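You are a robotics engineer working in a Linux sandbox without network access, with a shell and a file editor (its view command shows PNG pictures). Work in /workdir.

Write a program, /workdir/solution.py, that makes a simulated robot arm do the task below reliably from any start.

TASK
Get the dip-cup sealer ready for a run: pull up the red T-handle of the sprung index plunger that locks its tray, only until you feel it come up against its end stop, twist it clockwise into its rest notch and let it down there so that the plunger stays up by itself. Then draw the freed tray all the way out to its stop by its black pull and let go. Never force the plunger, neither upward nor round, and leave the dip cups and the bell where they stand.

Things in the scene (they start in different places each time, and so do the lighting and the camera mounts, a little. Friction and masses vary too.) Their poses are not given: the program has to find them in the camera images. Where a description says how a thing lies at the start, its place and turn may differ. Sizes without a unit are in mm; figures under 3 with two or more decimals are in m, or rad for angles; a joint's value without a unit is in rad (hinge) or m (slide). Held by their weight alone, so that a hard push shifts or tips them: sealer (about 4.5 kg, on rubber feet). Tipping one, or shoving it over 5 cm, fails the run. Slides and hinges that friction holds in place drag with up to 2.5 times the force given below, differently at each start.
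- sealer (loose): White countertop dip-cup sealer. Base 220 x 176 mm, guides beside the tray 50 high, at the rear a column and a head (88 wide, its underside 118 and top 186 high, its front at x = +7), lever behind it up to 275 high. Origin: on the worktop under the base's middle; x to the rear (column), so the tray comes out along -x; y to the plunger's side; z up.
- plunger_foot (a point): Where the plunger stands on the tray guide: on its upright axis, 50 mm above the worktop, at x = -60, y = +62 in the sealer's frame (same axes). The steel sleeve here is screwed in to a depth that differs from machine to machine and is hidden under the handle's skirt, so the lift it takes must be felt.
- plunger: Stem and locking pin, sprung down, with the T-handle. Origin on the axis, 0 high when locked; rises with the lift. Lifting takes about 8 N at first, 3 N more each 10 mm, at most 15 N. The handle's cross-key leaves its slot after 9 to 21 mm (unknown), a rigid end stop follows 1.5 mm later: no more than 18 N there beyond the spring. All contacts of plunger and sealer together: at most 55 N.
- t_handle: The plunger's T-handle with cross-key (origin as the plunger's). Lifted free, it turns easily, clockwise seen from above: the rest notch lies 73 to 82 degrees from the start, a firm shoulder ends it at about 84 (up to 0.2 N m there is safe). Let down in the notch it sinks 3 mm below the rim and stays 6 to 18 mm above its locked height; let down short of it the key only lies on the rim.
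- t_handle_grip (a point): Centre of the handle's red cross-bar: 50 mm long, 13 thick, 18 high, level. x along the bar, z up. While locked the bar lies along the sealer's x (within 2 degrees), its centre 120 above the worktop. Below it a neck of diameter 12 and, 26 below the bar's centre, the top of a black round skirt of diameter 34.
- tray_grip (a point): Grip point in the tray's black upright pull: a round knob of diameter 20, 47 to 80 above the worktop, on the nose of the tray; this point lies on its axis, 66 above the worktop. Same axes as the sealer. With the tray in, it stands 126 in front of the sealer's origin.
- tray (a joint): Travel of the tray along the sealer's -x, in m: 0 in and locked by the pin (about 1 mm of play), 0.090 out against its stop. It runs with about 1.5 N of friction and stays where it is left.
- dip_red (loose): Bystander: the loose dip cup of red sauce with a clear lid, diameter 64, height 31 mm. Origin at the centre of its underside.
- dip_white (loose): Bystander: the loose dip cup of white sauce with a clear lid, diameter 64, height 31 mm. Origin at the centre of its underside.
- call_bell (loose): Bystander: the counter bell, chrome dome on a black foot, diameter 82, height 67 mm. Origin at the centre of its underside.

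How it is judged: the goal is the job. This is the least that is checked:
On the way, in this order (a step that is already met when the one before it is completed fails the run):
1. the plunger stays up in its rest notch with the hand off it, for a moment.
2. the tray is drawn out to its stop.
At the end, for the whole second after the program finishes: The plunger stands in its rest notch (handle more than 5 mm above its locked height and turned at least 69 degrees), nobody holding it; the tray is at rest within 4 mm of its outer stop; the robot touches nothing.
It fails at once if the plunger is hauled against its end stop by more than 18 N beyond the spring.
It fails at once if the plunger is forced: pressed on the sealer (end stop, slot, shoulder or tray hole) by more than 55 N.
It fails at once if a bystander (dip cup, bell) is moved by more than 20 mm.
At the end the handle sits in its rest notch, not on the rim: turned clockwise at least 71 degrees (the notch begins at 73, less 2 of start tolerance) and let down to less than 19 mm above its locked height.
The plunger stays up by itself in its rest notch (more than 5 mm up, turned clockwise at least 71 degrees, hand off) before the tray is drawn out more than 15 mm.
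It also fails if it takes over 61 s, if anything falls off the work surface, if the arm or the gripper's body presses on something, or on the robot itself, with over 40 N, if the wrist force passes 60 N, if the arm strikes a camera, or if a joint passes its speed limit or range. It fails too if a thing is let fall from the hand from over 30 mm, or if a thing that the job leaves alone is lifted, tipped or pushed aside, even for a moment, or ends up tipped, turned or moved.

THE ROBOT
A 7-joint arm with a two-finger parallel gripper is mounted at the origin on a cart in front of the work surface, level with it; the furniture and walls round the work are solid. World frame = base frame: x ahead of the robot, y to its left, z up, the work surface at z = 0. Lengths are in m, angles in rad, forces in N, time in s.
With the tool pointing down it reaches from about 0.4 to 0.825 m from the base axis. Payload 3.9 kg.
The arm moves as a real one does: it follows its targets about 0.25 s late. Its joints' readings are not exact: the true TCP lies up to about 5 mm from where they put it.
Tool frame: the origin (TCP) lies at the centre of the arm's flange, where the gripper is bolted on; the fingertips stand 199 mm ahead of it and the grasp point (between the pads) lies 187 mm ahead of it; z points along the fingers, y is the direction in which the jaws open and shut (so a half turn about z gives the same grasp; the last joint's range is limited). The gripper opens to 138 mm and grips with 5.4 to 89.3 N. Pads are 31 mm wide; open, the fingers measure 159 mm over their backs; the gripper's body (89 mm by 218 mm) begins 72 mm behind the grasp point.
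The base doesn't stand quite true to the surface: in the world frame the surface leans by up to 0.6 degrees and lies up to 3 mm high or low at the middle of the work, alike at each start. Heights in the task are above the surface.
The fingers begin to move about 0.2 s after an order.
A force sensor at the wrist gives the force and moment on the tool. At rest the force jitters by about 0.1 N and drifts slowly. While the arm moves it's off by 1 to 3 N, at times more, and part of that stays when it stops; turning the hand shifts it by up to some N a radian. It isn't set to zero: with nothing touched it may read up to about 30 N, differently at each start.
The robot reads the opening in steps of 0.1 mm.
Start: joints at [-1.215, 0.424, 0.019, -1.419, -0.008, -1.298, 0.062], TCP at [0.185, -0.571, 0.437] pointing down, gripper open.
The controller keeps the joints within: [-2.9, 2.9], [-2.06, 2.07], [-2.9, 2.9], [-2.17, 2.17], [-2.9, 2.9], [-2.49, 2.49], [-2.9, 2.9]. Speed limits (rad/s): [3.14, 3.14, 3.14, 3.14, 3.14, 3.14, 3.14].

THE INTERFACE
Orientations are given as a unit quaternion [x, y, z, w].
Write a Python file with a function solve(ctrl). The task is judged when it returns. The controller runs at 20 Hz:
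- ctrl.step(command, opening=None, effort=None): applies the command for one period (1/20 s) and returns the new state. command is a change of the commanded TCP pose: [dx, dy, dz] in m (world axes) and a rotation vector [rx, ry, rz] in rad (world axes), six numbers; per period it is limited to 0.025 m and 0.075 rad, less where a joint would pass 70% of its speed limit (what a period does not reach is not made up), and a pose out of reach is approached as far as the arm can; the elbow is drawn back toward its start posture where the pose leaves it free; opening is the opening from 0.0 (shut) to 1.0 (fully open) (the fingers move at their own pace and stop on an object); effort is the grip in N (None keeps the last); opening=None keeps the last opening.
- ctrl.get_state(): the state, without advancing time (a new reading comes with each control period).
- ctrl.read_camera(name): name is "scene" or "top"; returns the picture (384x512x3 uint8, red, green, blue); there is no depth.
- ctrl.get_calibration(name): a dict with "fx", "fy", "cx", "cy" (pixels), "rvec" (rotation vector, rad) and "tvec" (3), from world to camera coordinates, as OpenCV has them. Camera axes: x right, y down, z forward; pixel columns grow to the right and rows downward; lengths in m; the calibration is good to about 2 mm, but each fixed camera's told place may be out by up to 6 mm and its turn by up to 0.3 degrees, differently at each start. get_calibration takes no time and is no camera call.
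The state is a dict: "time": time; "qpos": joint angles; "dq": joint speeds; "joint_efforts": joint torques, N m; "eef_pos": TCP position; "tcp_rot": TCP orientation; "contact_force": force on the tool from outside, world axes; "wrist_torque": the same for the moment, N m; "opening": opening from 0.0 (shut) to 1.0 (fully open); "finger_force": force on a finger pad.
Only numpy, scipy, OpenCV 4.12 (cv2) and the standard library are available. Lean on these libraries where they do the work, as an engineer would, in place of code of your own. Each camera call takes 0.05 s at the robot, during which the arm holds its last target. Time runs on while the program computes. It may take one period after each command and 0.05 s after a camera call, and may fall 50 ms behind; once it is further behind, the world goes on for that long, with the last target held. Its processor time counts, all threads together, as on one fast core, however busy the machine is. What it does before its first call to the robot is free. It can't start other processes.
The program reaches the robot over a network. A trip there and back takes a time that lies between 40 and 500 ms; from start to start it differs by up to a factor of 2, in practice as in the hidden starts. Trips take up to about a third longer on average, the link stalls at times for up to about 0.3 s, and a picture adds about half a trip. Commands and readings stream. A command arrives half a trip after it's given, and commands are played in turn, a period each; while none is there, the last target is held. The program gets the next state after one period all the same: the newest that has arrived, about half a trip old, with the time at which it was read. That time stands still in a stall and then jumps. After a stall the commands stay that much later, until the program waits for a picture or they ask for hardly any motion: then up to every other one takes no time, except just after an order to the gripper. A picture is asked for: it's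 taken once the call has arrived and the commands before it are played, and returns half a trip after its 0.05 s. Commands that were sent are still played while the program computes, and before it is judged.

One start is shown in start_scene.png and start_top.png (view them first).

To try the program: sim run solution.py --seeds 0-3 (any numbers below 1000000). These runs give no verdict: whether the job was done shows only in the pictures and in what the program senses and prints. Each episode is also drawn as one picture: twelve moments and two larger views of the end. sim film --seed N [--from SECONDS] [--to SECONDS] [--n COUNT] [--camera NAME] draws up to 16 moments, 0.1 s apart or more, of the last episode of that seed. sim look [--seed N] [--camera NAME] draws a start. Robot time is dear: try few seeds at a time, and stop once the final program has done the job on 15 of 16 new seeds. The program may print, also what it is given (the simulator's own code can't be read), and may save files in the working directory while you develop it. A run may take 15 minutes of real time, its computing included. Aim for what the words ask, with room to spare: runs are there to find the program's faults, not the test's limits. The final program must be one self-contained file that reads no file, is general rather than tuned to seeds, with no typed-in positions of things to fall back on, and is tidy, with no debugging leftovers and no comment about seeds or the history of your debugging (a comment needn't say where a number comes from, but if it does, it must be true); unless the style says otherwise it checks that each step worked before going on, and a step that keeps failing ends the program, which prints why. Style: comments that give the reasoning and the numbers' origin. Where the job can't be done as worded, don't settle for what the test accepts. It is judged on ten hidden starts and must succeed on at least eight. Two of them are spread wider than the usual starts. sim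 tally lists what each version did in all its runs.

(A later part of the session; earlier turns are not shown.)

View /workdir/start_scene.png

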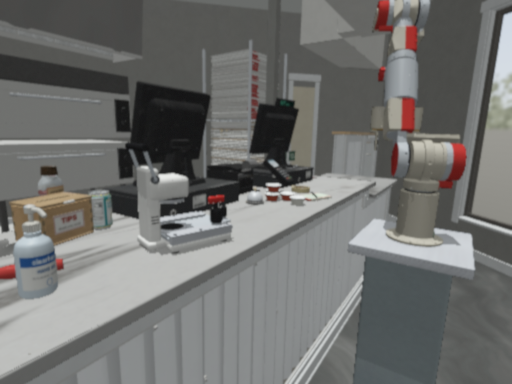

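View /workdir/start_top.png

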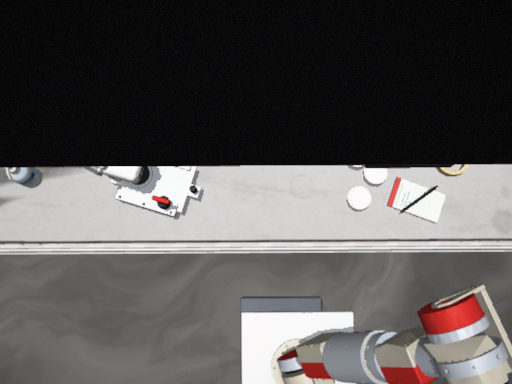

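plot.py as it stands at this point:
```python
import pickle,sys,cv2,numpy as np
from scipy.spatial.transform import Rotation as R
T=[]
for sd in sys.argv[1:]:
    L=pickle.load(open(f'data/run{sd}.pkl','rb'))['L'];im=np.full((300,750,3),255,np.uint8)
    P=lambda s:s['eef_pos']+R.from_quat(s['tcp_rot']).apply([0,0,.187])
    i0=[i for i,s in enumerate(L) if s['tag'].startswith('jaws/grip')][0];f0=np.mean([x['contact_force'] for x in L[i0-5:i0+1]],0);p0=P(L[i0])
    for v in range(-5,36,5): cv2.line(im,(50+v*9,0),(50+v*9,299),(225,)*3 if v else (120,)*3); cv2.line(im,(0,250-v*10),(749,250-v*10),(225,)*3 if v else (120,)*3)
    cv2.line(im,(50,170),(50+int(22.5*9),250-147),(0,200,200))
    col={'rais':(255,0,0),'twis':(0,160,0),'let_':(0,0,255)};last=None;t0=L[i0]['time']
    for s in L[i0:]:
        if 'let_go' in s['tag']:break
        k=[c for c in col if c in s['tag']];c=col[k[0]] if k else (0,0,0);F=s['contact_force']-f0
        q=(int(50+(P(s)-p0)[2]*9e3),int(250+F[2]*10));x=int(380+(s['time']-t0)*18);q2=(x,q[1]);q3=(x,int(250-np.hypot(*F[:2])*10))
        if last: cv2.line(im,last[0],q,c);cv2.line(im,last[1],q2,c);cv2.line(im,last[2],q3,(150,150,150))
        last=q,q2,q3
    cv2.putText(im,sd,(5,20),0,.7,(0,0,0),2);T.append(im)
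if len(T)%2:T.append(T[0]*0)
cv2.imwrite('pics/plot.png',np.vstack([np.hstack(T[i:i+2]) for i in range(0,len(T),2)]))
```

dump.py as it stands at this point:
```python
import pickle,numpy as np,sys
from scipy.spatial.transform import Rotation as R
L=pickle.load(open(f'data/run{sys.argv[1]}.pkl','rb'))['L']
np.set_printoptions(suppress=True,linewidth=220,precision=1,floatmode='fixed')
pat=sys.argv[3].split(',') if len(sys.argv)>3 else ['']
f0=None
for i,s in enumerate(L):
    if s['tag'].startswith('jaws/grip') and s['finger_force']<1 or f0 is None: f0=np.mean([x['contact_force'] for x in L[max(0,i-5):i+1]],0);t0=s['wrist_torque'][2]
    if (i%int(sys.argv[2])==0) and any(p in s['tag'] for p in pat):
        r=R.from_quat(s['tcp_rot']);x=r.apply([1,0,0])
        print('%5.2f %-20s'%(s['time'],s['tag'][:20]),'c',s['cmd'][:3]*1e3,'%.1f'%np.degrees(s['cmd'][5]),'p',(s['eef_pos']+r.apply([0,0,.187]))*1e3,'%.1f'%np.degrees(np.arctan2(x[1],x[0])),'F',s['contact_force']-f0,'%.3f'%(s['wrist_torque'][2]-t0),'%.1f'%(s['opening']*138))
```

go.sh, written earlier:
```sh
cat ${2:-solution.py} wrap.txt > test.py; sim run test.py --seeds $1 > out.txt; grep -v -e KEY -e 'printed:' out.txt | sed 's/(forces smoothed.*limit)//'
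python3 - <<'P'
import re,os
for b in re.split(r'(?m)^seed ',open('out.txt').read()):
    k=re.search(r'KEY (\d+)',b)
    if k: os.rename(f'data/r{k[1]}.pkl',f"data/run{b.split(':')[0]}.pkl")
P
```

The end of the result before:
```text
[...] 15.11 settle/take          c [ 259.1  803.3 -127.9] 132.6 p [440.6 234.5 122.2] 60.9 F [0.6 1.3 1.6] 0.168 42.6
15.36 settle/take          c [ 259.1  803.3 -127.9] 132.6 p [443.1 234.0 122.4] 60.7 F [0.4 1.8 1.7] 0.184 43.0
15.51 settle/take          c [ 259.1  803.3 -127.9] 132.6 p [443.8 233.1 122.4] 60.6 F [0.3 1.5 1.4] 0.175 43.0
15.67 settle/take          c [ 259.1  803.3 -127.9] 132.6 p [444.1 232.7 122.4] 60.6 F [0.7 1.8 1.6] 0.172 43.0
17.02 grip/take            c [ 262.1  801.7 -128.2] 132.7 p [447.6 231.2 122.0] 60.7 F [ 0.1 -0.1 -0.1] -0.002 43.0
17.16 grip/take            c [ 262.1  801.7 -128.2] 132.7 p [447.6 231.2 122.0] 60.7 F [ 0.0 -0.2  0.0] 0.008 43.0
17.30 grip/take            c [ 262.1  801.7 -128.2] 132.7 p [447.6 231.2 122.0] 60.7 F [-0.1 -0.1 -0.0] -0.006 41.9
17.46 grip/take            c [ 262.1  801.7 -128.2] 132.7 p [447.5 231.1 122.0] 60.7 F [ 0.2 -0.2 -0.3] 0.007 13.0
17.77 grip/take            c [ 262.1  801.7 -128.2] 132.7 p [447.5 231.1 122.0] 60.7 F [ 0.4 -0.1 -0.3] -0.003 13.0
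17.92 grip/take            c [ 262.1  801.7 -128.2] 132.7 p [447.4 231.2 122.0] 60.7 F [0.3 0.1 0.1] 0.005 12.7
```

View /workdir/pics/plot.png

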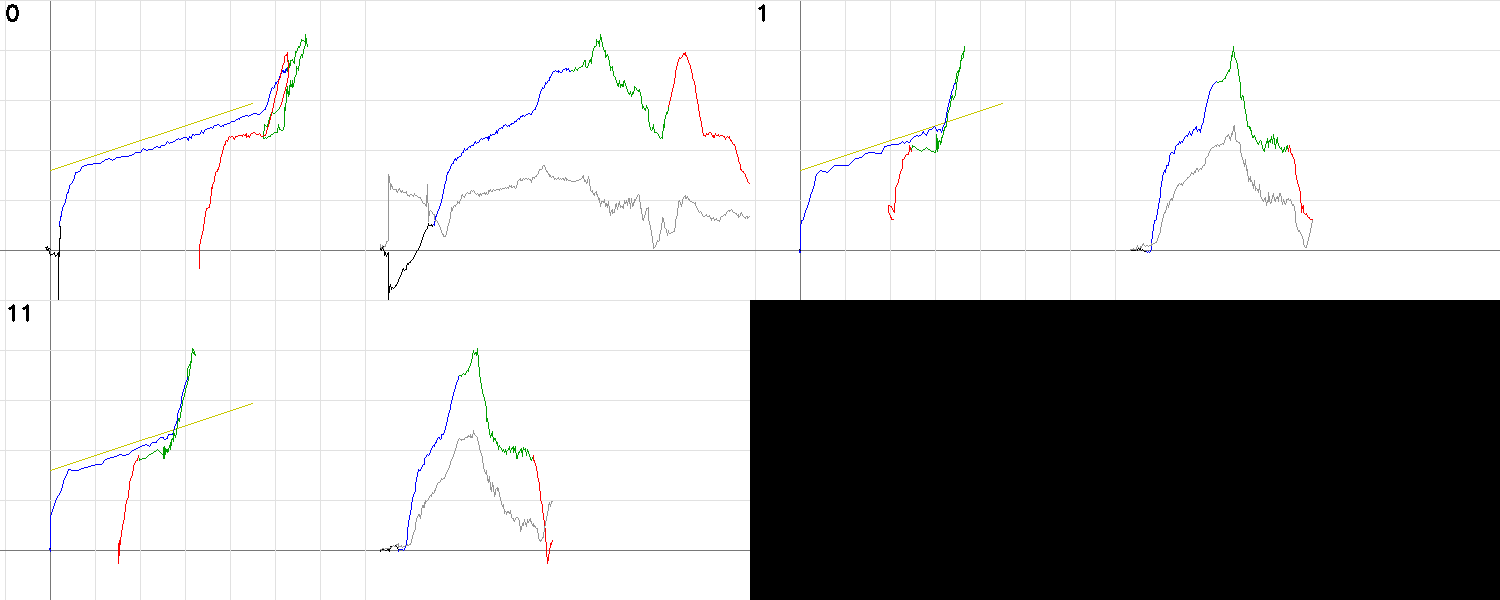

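```bash
cd /workdir; sed -i "s/if h.gap>30\*MM:/if h.gap>30*MM and ctrl.get_state()['time']<53:/; s/    h=Hand(ctrl)/    k=int(abs(cal['top']['tvec'][0])*1e7); print('KEY',k); pickle.dump(dict(L=c.L,cal=cal,before=before,after=before),open(f'data\/r{k}.pkl','wb'))\n    h=Hand(ctrl)/" wrap.txt; bash go.sh 0; python3 plot.py 0;  python3 dump.py 0 5 grip/take,raise,twist,let_down; python3 - <<'E'
import pickle,itertools
L=pickle.load(open('data/run0.pkl','rb'))['L']
for k,g in itertools.groupby(L,lambda s:s['tag'].replace('jaws/','').split('/')[0]): g=list(g);print(k,'%.1f(%.1f)'%(g[0]['time'],len(g)/20),end=' | ')
E
```

View /workdir/pics/plot.png

```text
seed 0: stopped at 61.00 s: out of time (61.0 s)
  peaks : {'wrist_N': 23.92, 'joint_speed': 0.42}
    middle [0.88800326 5.47622046 0.        ] at [ 1.29492216 -0.54710656  0.23222979]
    Trying again: the key did not sink into its notch
    Plunger: end stop at 24.9 mm, turned 79.5 degrees, at rest 18.4 mm up.
    Tray: stop felt after 88.4 mm.
    The plunger rests in its notch and the tray is out.
    END 60.9
seed 0 drawn, picture: /workdir/pics/film_35_0.png
1 run
17.39 grip/take            c [ 253.1  917.5 -128.2] 132.1 p [439.3 347.6 122.3] 60.0 F [ 0.1 -0.1 -0.2] -0.005 43.0
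17.64 grip/take            c [ 253.1  917.5 -128.2] 132.1 p [438.7 347.2 121.9] 60.0 F [-0.1  0.1 -1.1] -0.007 26.2
18.13 grip/take            c [ 253.1  917.5 -128.2] 132.1 p [438.1 347.1 121.9] 60.0 F [-0.5  1.1 -1.1] -0.015 12.7
18.37 raise_to_stop/latch  c [ 253.1  917.5 -126.6] 132.1 p [438.0 347.1 121.9] 60.0 F [-0.6  1.1 -1.7] -0.010 12.7
18.62 raise_to_stop/latch  c [ 253.1  917.5 -124.6] 132.1 p [438.0 347.0 122.0] 60.0 F [-0.6  1.6 -2.5] -0.024 12.7
18.89 raise_to_stop/latch  c [ 253.1  917.5 -122.6] 132.1 p [437.8 346.8 122.2] 60.1 F [ 2.4  3.7 -6.1] -0.010 12.7
19.13 raise_to_stop/latch  c [ 252.3  916.9 -120.6] 132.1 p [438.0 347.1 123.4] 60.1 F [ 3.2  4.3 -8.0] -0.004 12.7
19.39 raise_to_stop/latch  c [ 251.6  916.4 -118.6] 132.1 p [438.0 347.1 124.1] 60.1 F [ 3.5  5.0 -8.4] -0.006 12.7
19.64 raise_to_stop/latch  c [ 251.2  916.1 -116.6] 132.1 p [437.9 347.0 125.4] 60.1 F [ 4.6  6.0 -8.5] -0.021 12.7
19.89 raise_to_stop/latch  c [ 251.0  915.9 -115.3] 132.1 p [437.7 346.9 127.5] 60.1 F [ 4.8  5.8 -9.2] -0.011 12.7
20.14 raise_to_stop/latch  c [ 250.8  915.8 -114.4] 132.1 p [437.6 346.9 129.3] 60.1 F [ 5.4  6.2 -9.6] -0.024 12.7
20.38 raise_to_stop/latch  c [ 250.5  915.6 -113.5] 132.1 p [437.6 346.8 130.3] 60.1 F [  5.8   6.2 -10.0] -0.018 12.7
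20.63 raise_to_stop/latch  c [ 250.4  915.5 -112.7] 132.1 p [437.5 346.8 131.2] 60.1 F [  6.3   6.2 -10.6] -0.014 12.7
20.88 raise_to_stop/latch  c [ 250.3  915.5 -111.8] 132.1 p [437.5 346.8 132.1] 60.1 F [  6.3   6.5 -10.6] -0.025 12.7
21.14 raise_to_stop/latch  c [ 250.3  915.5 -110.9] 132.1 p [437.4 346.7 133.0] 60.1 F [  6.4   6.8 -10.8] -0.024 12.7
21.39 raise_to_stop/latch  c [ 250.3  915.6 -110.0] 132.1 p [437.4 346.8 133.8] 60.1 F [  6.4   6.9 -10.8] -0.022 12.7
21.63 raise_to_stop/latch  c [ 250.4  915.7 -109.2] 132.1 p [437.4 346.8 134.6] 60.1 F [  6.7   7.0 -11.5] -0.023 12.7
21.89 raise_to_stop/latch  c [ 250.4  915.7 -108.3] 132.1 p [437.5 346.8 135.4] 60.1 F [  6.7   6.9 -11.6] -0.025 12.7
22.14 raise_to_stop/latch  c [ 250.5  915.9 -107.4] 132.1 p [437.5 346.9 136.2] 60.1 F [  6.8   7.1 -11.8] -0.021 12.7
22.37 raise_to_stop/latch  c [ 250.5  915.9 -107.1] 132.1 p [437.5 346.9 136.9] 60.1 F [  6.7   7.4 -11.9] -0.004 12.7
22.64 raise_to_stop/latch  c [ 250.6  916.0 -106.2] 132.1 p [437.6 347.0 137.6] 60.1 F [  6.6   6.9 -12.2] -0.018 12.7
22.89 raise_to_stop/latch  c [ 250.7  916.1 -105.3] 132.1 p [437.6 347.0 138.2] 60.1 F [  7.0   7.3 -12.3] -0.017 12.7
23.14 raise_to_stop/latch  c [ 250.8  916.3 -104.4] 132.1 p [437.6 346.5 138.9] 60.1 F [  7.0   6.2 -12.4] 0.000 12.7
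23.38 raise_to_stop/latch  c [ 250.9  916.3 -103.6] 132.1 p [437.7 346.5 139.6] 60.1 F [  6.7   6.4 -12.7] -0.001 12.7
23.62 raise_to_stop/latch  c [ 251.0  916.5 -102.7] 132.1 p [437.7 346.6 140.4] 60.1 F [  7.1   6.2 -13.0] -0.011 12.7
23.88 raise_to_stop/latch  c [ 251.1  916.6 -101.8] 132.1 p [437.8 346.6 141.2] 60.1 F [  6.9   6.1 -13.3] -0.006 12.7
24.06 raise_to_stop/latch  c [ 251.3  916.7 -100.9] 132.1 p [437.8 346.7 141.7] 60.1 F [  6.9   6.2 -13.8] -0.009 12.7
24.39 raise_to_stop/latch  c [ 251.3  916.8 -100.8] 132.1 p [437.9 346.8 142.7] 60.1 F [  7.1   6.0 -13.5] -0.012 12.7
24.63 raise_to_stop/latch  c [251.4 916.9 -99.9] 132.1 p [437.9 346.8 143.1] 60.1 F [  6.9   6.3 -13.7] -0.017 12.7
24.89 raise_to_stop/latch  c [251.6 917.0 -99.0] 132.1 p [438.0 346.8 143.6] 60.1 F [  6.7   6.4 -13.8] -0.010 12.7
25.14 raise_to_stop/latch  c [251.7 917.1 -98.1] 132.1 p [438.0 346.9 144.3] 60.1 F [  6.8   6.1 -14.0] -0.014 12.7
25.37 raise_to_stop/latch  c [251.8 917.2 -97.3] 132.1 p [438.1 346.7 145.0] 60.1 F [  6.9   5.8 -14.1] 0.010 12.7
25.64 raise_to_stop/latch  c [252.0 917.4 -96.4] 132.1 p [438.1 346.7 145.5] 60.1 F [  7.6   6.0 -15.7] -0.002 12.7
25.78 raise_to_stop/latch  c [252.2 917.5 -95.7] 132.1 p [438.1 346.5 145.8] 60.1 F [  7.8   5.8 -15.6] -0.001 12.7
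26.14 raise_to_stop/latch  c [252.2 917.6 -95.2] 132.1 p [438.1 345.2 146.5] 60.0 F [  7.4   5.2 -16.3] 0.005 12.7
26.38 raise_to_stop/latch  c [252.4 917.6 -94.6] 132.1 p [438.1 344.9 146.8] 60.0 F [  7.0   4.8 -17.0] 0.011 12.7
26.63 raise_to_stop/latch  c [252.4 917.7 -94.2] 132.1 p [438.2 344.0 147.2] 59.9 F [  6.5   4.9 -17.5] -0.005 12.7
26.89 raise_to_stop/latch  c [252.4 917.7 -93.8] 132.1 p [438.2 343.5 147.5] 59.8 F [  6.5   4.6 -17.8] 0.002 12.7
27.14 raise_to_stop/latch  c [252.4 917.7 -93.7] 132.1 p [438.3 343.2 147.7] 59.8 F [  6.7   4.4 -18.3] 0.001 12.7
27.39 raise_to_stop/latch  c [252.4 917.7 -93.3] 132.1 p [438.3 342.8 147.8] 59.8 F [  6.5   4.6 -18.4] 0.002 12.7
27.64 raise_to_stop/latch  c [252.4 917.7 -94.6] 132.1 p [438.3 342.6 148.0] 59.8 F [  6.5   4.7 -18.5] 0.002 12.7
27.89 twist/latch          c [252.5 917.7 -95.1] 131.7 p [438.4 342.4 148.0] 59.8 F [  6.2   4.5 -18.3] 0.003 12.7
28.12 twist/latch          c [252.5 917.7 -95.7] 129.7 p [438.4 342.2 148.0] 59.7 F [  5.8   4.8 -18.0] -0.000 12.7
28.39 twist/latch          c [252.5 917.7 -97.0] 126.2 p [438.4 341.7 148.1] 58.5 F [  6.6   4.7 -18.7] 0.011 12.7
28.42 twist/latch          c [252.5 917.7 -97.3] 124.4 p [438.4 341.7 148.1] 58.3 F [  6.1   4.8 -18.5] 0.013 12.7
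28.88 twist/latch          c [252.5 917.7 -97.7] 120.3 p [438.2 339.6 148.5] 54.0 F [  5.1   4.5 -19.1] 0.010 12.7
29.14 twist/latch          c [252.5 917.7 -98.4] 114.2 p [438.2 339.6 148.6] 52.3 F [  6.2   4.3 -19.4] 0.014 12.7
29.39 twist/latch          c [252.5 917.7 -99.2] 107.4 p [438.1 338.7 148.8] 49.1 F [  5.5   4.8 -20.4] 0.007 12.7
29.64 twist/latch          c [ 252.5  917.7 -100.1] 100.2 p [437.9 338.2 148.7] 43.6 F [  5.6   4.3 -20.4] 0.021 12.7
29.89 twist/latch          c [ 252.5  917.7 -100.9] 92.7 p [437.8 338.1 148.2] 37.1 F [  4.8   4.2 -18.2] 0.046 12.7
30.13 twist/latch          c [ 252.5  917.7 -101.4] 85.2 p [437.8 337.9 147.7] 30.2 F [  3.6   3.5 -15.4] 0.033 12.7
30.37 twist/latch          c [ 252.5  917.7 -101.5] 80.9 p [437.7 337.7 147.2] 23.3 F [  3.9   3.0 -15.4] 0.054 12.7
30.63 twist/latch          c [ 252.5  917.7 -101.6] 74.0 p [437.7 337.6 146.8] 15.3 F [  2.5   2.4 -14.0] 0.060 12.7
30.88 twist/latch          c [ 252.5  917.7 -101.6] 67.8 p [437.7 337.5 146.7] 10.0 F [  2.6   2.7 -12.7] 0.075 12.7
31.13 twist/latch          c [ 252.5  917.7 -101.6] 62.5 p [437.7 337.4 146.6] 3.7 F [  3.1   2.2 -12.4] 0.082 12.7
31.38 twist/latch          c [ 252.5  917.7 -101.6] 58.4 p [437.6 337.4 146.5] -2.6 F [  2.5   2.7 -13.0] 0.111 12.7
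31.62 twist/latch          c [ 252.5  917.7 -101.5] 55.8 p [437.6 337.4 146.4] -8.0 F [  2.2   2.7 -12.1] 0.109 12.7
31.82 twist/latch          c [ 252.5  917.7 -101.5] 54.8 p [437.6 337.4 146.3] -11.6 F [  3.1   2.6 -13.1] 0.139 12.7
32.13 twist/latch          c [ 252.5  917.7 -101.5] 54.8 p [437.3 339.8 147.7] -15.5 F [  2.4   1.4 -14.8] 0.182 12.7
32.38 let_down/latch       c [ 252.5  917.7 -102.3] 54.8 p [434.8 344.6 147.0] -16.9 F [ -0.4  -0.7 -11.7] 0.153 12.7
32.63 let_down/latch       c [ 252.6  917.8 -103.1] 54.8 p [433.2 349.4 145.8] -17.0 F [ -2.7  -1.1 -11.6] 0.150 12.7
32.88 let_down/latch       c [ 252.9  918.0 -104.0] 54.8 p [434.5 351.7 147.2] -16.8 F [ -3.7   0.9 -12.8] 0.152 12.7
33.13 let_down/latch       c [ 252.6  917.8 -104.9] 54.8 p [435.4 351.1 148.1] -17.0 F [ -7.2   1.6 -12.3] 0.146 12.7
33.39 let_down/latch       c [ 252.7  917.9 -105.8] 54.8 p [435.6 351.2 147.9] -17.1 F [ -8.4   1.2 -10.8] 0.144 12.7
33.64 let_down/latch       c [ 252.9  918.1 -106.6] 54.8 p [435.5 351.1 147.0] -17.1 F [ -8.1   1.0 -11.1] 0.148 12.7
33.88 let_down/latch       c [ 253.0  918.2 -107.5] 54.8 p [435.4 351.0 146.2] -17.1 F [ -8.4   0.5 -10.7] 0.152 12.7
34.14 let_down/latch       c [ 253.1  918.3 -108.4] 54.8 p [435.5 351.0 145.3] -17.1 F [ -8.6   0.3 -10.5] 0.145 12.7
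34.39 let_down/latch       c [ 253.1  918.4 -109.3] 54.8 p [435.4 350.9 144.5] -17.1 F [-9.1 -0.1 -9.7] 0.136 12.7
34.63 let_down/latch       c [ 253.1  918.5 -109.6] 54.8 p [435.3 350.7 144.0] -17.1 F [-9.8 -0.5 -7.8] 0.127 12.7
34.89 let_down/latch       c [ 253.8  919.2 -109.2] 54.8 p [435.2 350.5 143.5] -17.1 F [-10.4  -0.9  -6.1] 0.129 12.7
35.14 settle/let_down      c [ 253.8  919.2 -109.2] 54.8 p [435.2 350.4 143.2] -17.2 F [-10.5  -1.5  -5.6] 0.141 12.7
35.39 raise_to_stop/latch  c [ 254.1  919.4 -109.0] 54.8 p [435.3 350.5 143.1] -17.2 F [-11.5  -2.1  -4.6] 0.128 12.7
35.63 raise_to_stop/latch  c [ 254.5  920.1 -108.1] 54.8 p [435.4 350.7 143.2] -17.2 F [-11.9  -2.5  -4.5] 0.121 12.7
35.89 raise_to_stop/latch  c [ 254.2  920.2 -107.3] 54.8 p [435.6 350.9 143.4] -17.2 F [-12.5  -2.8  -4.0] 0.128 12.7
36.12 raise_to_stop/latch  c [ 253.7  920.2 -106.4] 54.8 p [435.7 351.0 143.4] -17.2 F [-12.8  -3.1  -3.6] 0.130 12.7
36.38 raise_to_stop/latch  c [ 253.0  920.1 -105.5] 54.8 p [435.8 351.4 143.8] -17.2 F [-12.4  -2.8  -5.2] 0.127 12.9
36.62 raise_to_stop/latch  c [ 252.3  919.8 -104.6] 54.8 p [436.5 352.5 145.0] -17.3 F [-10.5  -0.8  -6.0] 0.133 12.9
36.89 raise_to_stop/latch  c [ 251.4  919.4 -103.8] 54.8 p [436.7 353.1 145.9] -17.3 F [-9.4 -0.5 -7.8] 0.116 13.0
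37.14 raise_to_stop/latch  c [ 250.1  918.6 -102.9] 54.8 p [436.7 353.1 146.4] -17.3 F [ -9.0  -0.9 -11.7] 0.132 13.0
37.39 raise_to_stop/latch  c [ 248.8  917.7 -102.0] 54.8 p [436.5 353.1 147.2] -17.3 F [ -7.9  -0.9 -12.1] 0.126 13.0
37.63 raise_to_stop/latch  c [ 248.2  917.2 -101.1] 54.8 p [436.1 352.9 148.3] -17.3 F [ -6.5   0.1 -13.0] 0.140 13.0
37.89 raise_to_stop/latch  c [ 248.0  917.1 -100.3] 54.8 p [435.7 352.3 149.4] -17.1 F [ -4.6   2.3 -13.1] 0.140 12.9
38.12 raise_to_stop/latch  c [247.9 917.0 -99.4] 54.8 p [435.4 349.8 149.5] -17.2 F [ -3.2   3.4 -14.4] 0.141 12.9
38.38 raise_to_stop/latch  c [247.9 917.0 -98.5] 54.8 p [435.8 347.4 149.9] -17.2 F [  2.0   4.9 -17.8] 0.174 12.9
38.64 raise_to_stop/latch  c [247.9 917.0 -98.8] 54.8 p [435.9 347.3 150.4] -17.2 F [  3.4   5.4 -20.2] 0.179 12.9
38.81 raise_to_stop/latch  c [ 247.9  917.0 -100.0] 54.8 p [435.8 347.3 150.8] -17.2 F [  4.8   5.8 -21.8] 0.206 12.9
39.14 twist/latch          c [ 247.9  917.0 -100.9] 54.6 p [436.0 347.0 151.0] -17.2 F [  4.9   5.9 -21.7] 0.196 12.9
39.38 twist/latch          c [ 247.9  917.0 -102.0] 53.9 p [435.7 346.6 150.5] -17.2 F [  5.2   6.0 -21.8] 0.204 12.9
39.64 twist/latch          c [ 247.9  917.0 -102.9] 53.0 p [435.6 346.5 150.2] -17.7 F [  4.6   6.0 -19.9] 0.219 12.9
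39.88 let_down/latch       c [ 247.9  917.0 -103.8] 52.7 p [435.5 346.4 149.9] -18.3 F [  3.8   5.2 -18.8] 0.193 12.9
40.14 let_down/latch       c [ 247.9  917.0 -104.7] 52.7 p [435.4 346.4 149.6] -19.0 F [  3.8   4.8 -18.5] 0.208 12.9
40.39 let_down/latch       c [ 247.9  917.0 -105.5] 52.7 p [435.2 346.0 149.2] -19.3 F [  3.6   4.8 -17.8] 0.196 12.7
40.64 let_down/latch       c [ 247.9  917.0 -106.0] 52.7 p [434.9 345.3 148.1] -19.5 F [  2.9   3.8 -13.6] 0.179 12.7
40.89 let_down/latch       c [ 248.0  917.0 -106.5] 52.7 p [434.8 344.7 145.8] -19.6 F [  2.1   3.7 -11.4] 0.159 12.7
41.14 let_down/latch       c [ 248.3  917.3 -107.0] 52.7 p [434.5 345.2 144.4] -19.5 F [  3.4   2.3 -11.0] 0.166 12.7
41.38 let_down/latch       c [ 248.4  917.4 -107.5] 52.7 p [434.5 345.2 143.7] -19.5 F [  3.8   2.1 -11.1] 0.158 12.7
41.64 let_down/latch       c [ 248.5  917.4 -108.0] 52.7 p [434.5 345.3 143.2] -19.4 F [  3.3   2.0 -11.0] 0.157 12.7
41.89 let_down/latch       c [ 248.6  917.5 -108.5] 52.7 p [434.3 345.6 143.0] -19.2 F [ 3.8  1.4 -9.9] 0.158 12.7
42.12 let_down/latch       c [ 249.0  917.8 -109.0] 52.7 p [433.6 346.0 142.3] -19.3 F [ 3.9  0.5 -8.9] 0.154 12.7
42.39 let_down/latch       c [ 249.6  918.3 -109.3] 52.7 p [433.5 345.9 141.7] -19.4 F [ 2.9  0.1 -6.5] 0.146 12.7
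42.63 settle/let_down      c [ 250.2  918.7 -108.8] 52.7 p [433.6 345.6 141.0] -19.4 F [ 1.2 -1.0 -3.3] 0.138 12.7
42.88 settle/let_down      c [ 250.2  918.7 -108.8] 52.7 p [433.7 345.4 140.4] -19.5 F [ 0.2 -1.1 -1.4] 0.133 12.7
approach 0.6(0.1) | follow 0.7(3.9) | settle 4.5(0.9) | follow 5.5(1.4) | settle 6.9(0.7) | probe 7.6(1.9) | settle 9.5(0.4) | follow 9.9(1.7) | settle 11.6(1.6) | probe 13.2(1.6) | settle 14.9(1.3) | follow 16.2(0.5) | settle 16.7(0.6) | grip 17.2(1.0) | raise_to_stop 18.2(9.6) | twist 27.8(4.5) | let_down 32.2(2.7) | settle 34.9(0.5) | raise_to_stop 35.4(3.5) | twist 38.9(0.9) | let_down 39.8(2.8) | settle 42.6(0.5) | let_go 43.0(0.5) | follow 43.5(0.8) | settle 44.3(0.8) | approach 45.1(0.1) | follow 45.1(2.2) | settle 47.3(1.1) | follow 48.5(1.2) | settle 49.7(0.7) | grip 50.4(1.1) | draw 51.4(7.3) | let_go 58.7(0.7) | follow 59.4(0.8) | settle 60.2(0.8) |
```

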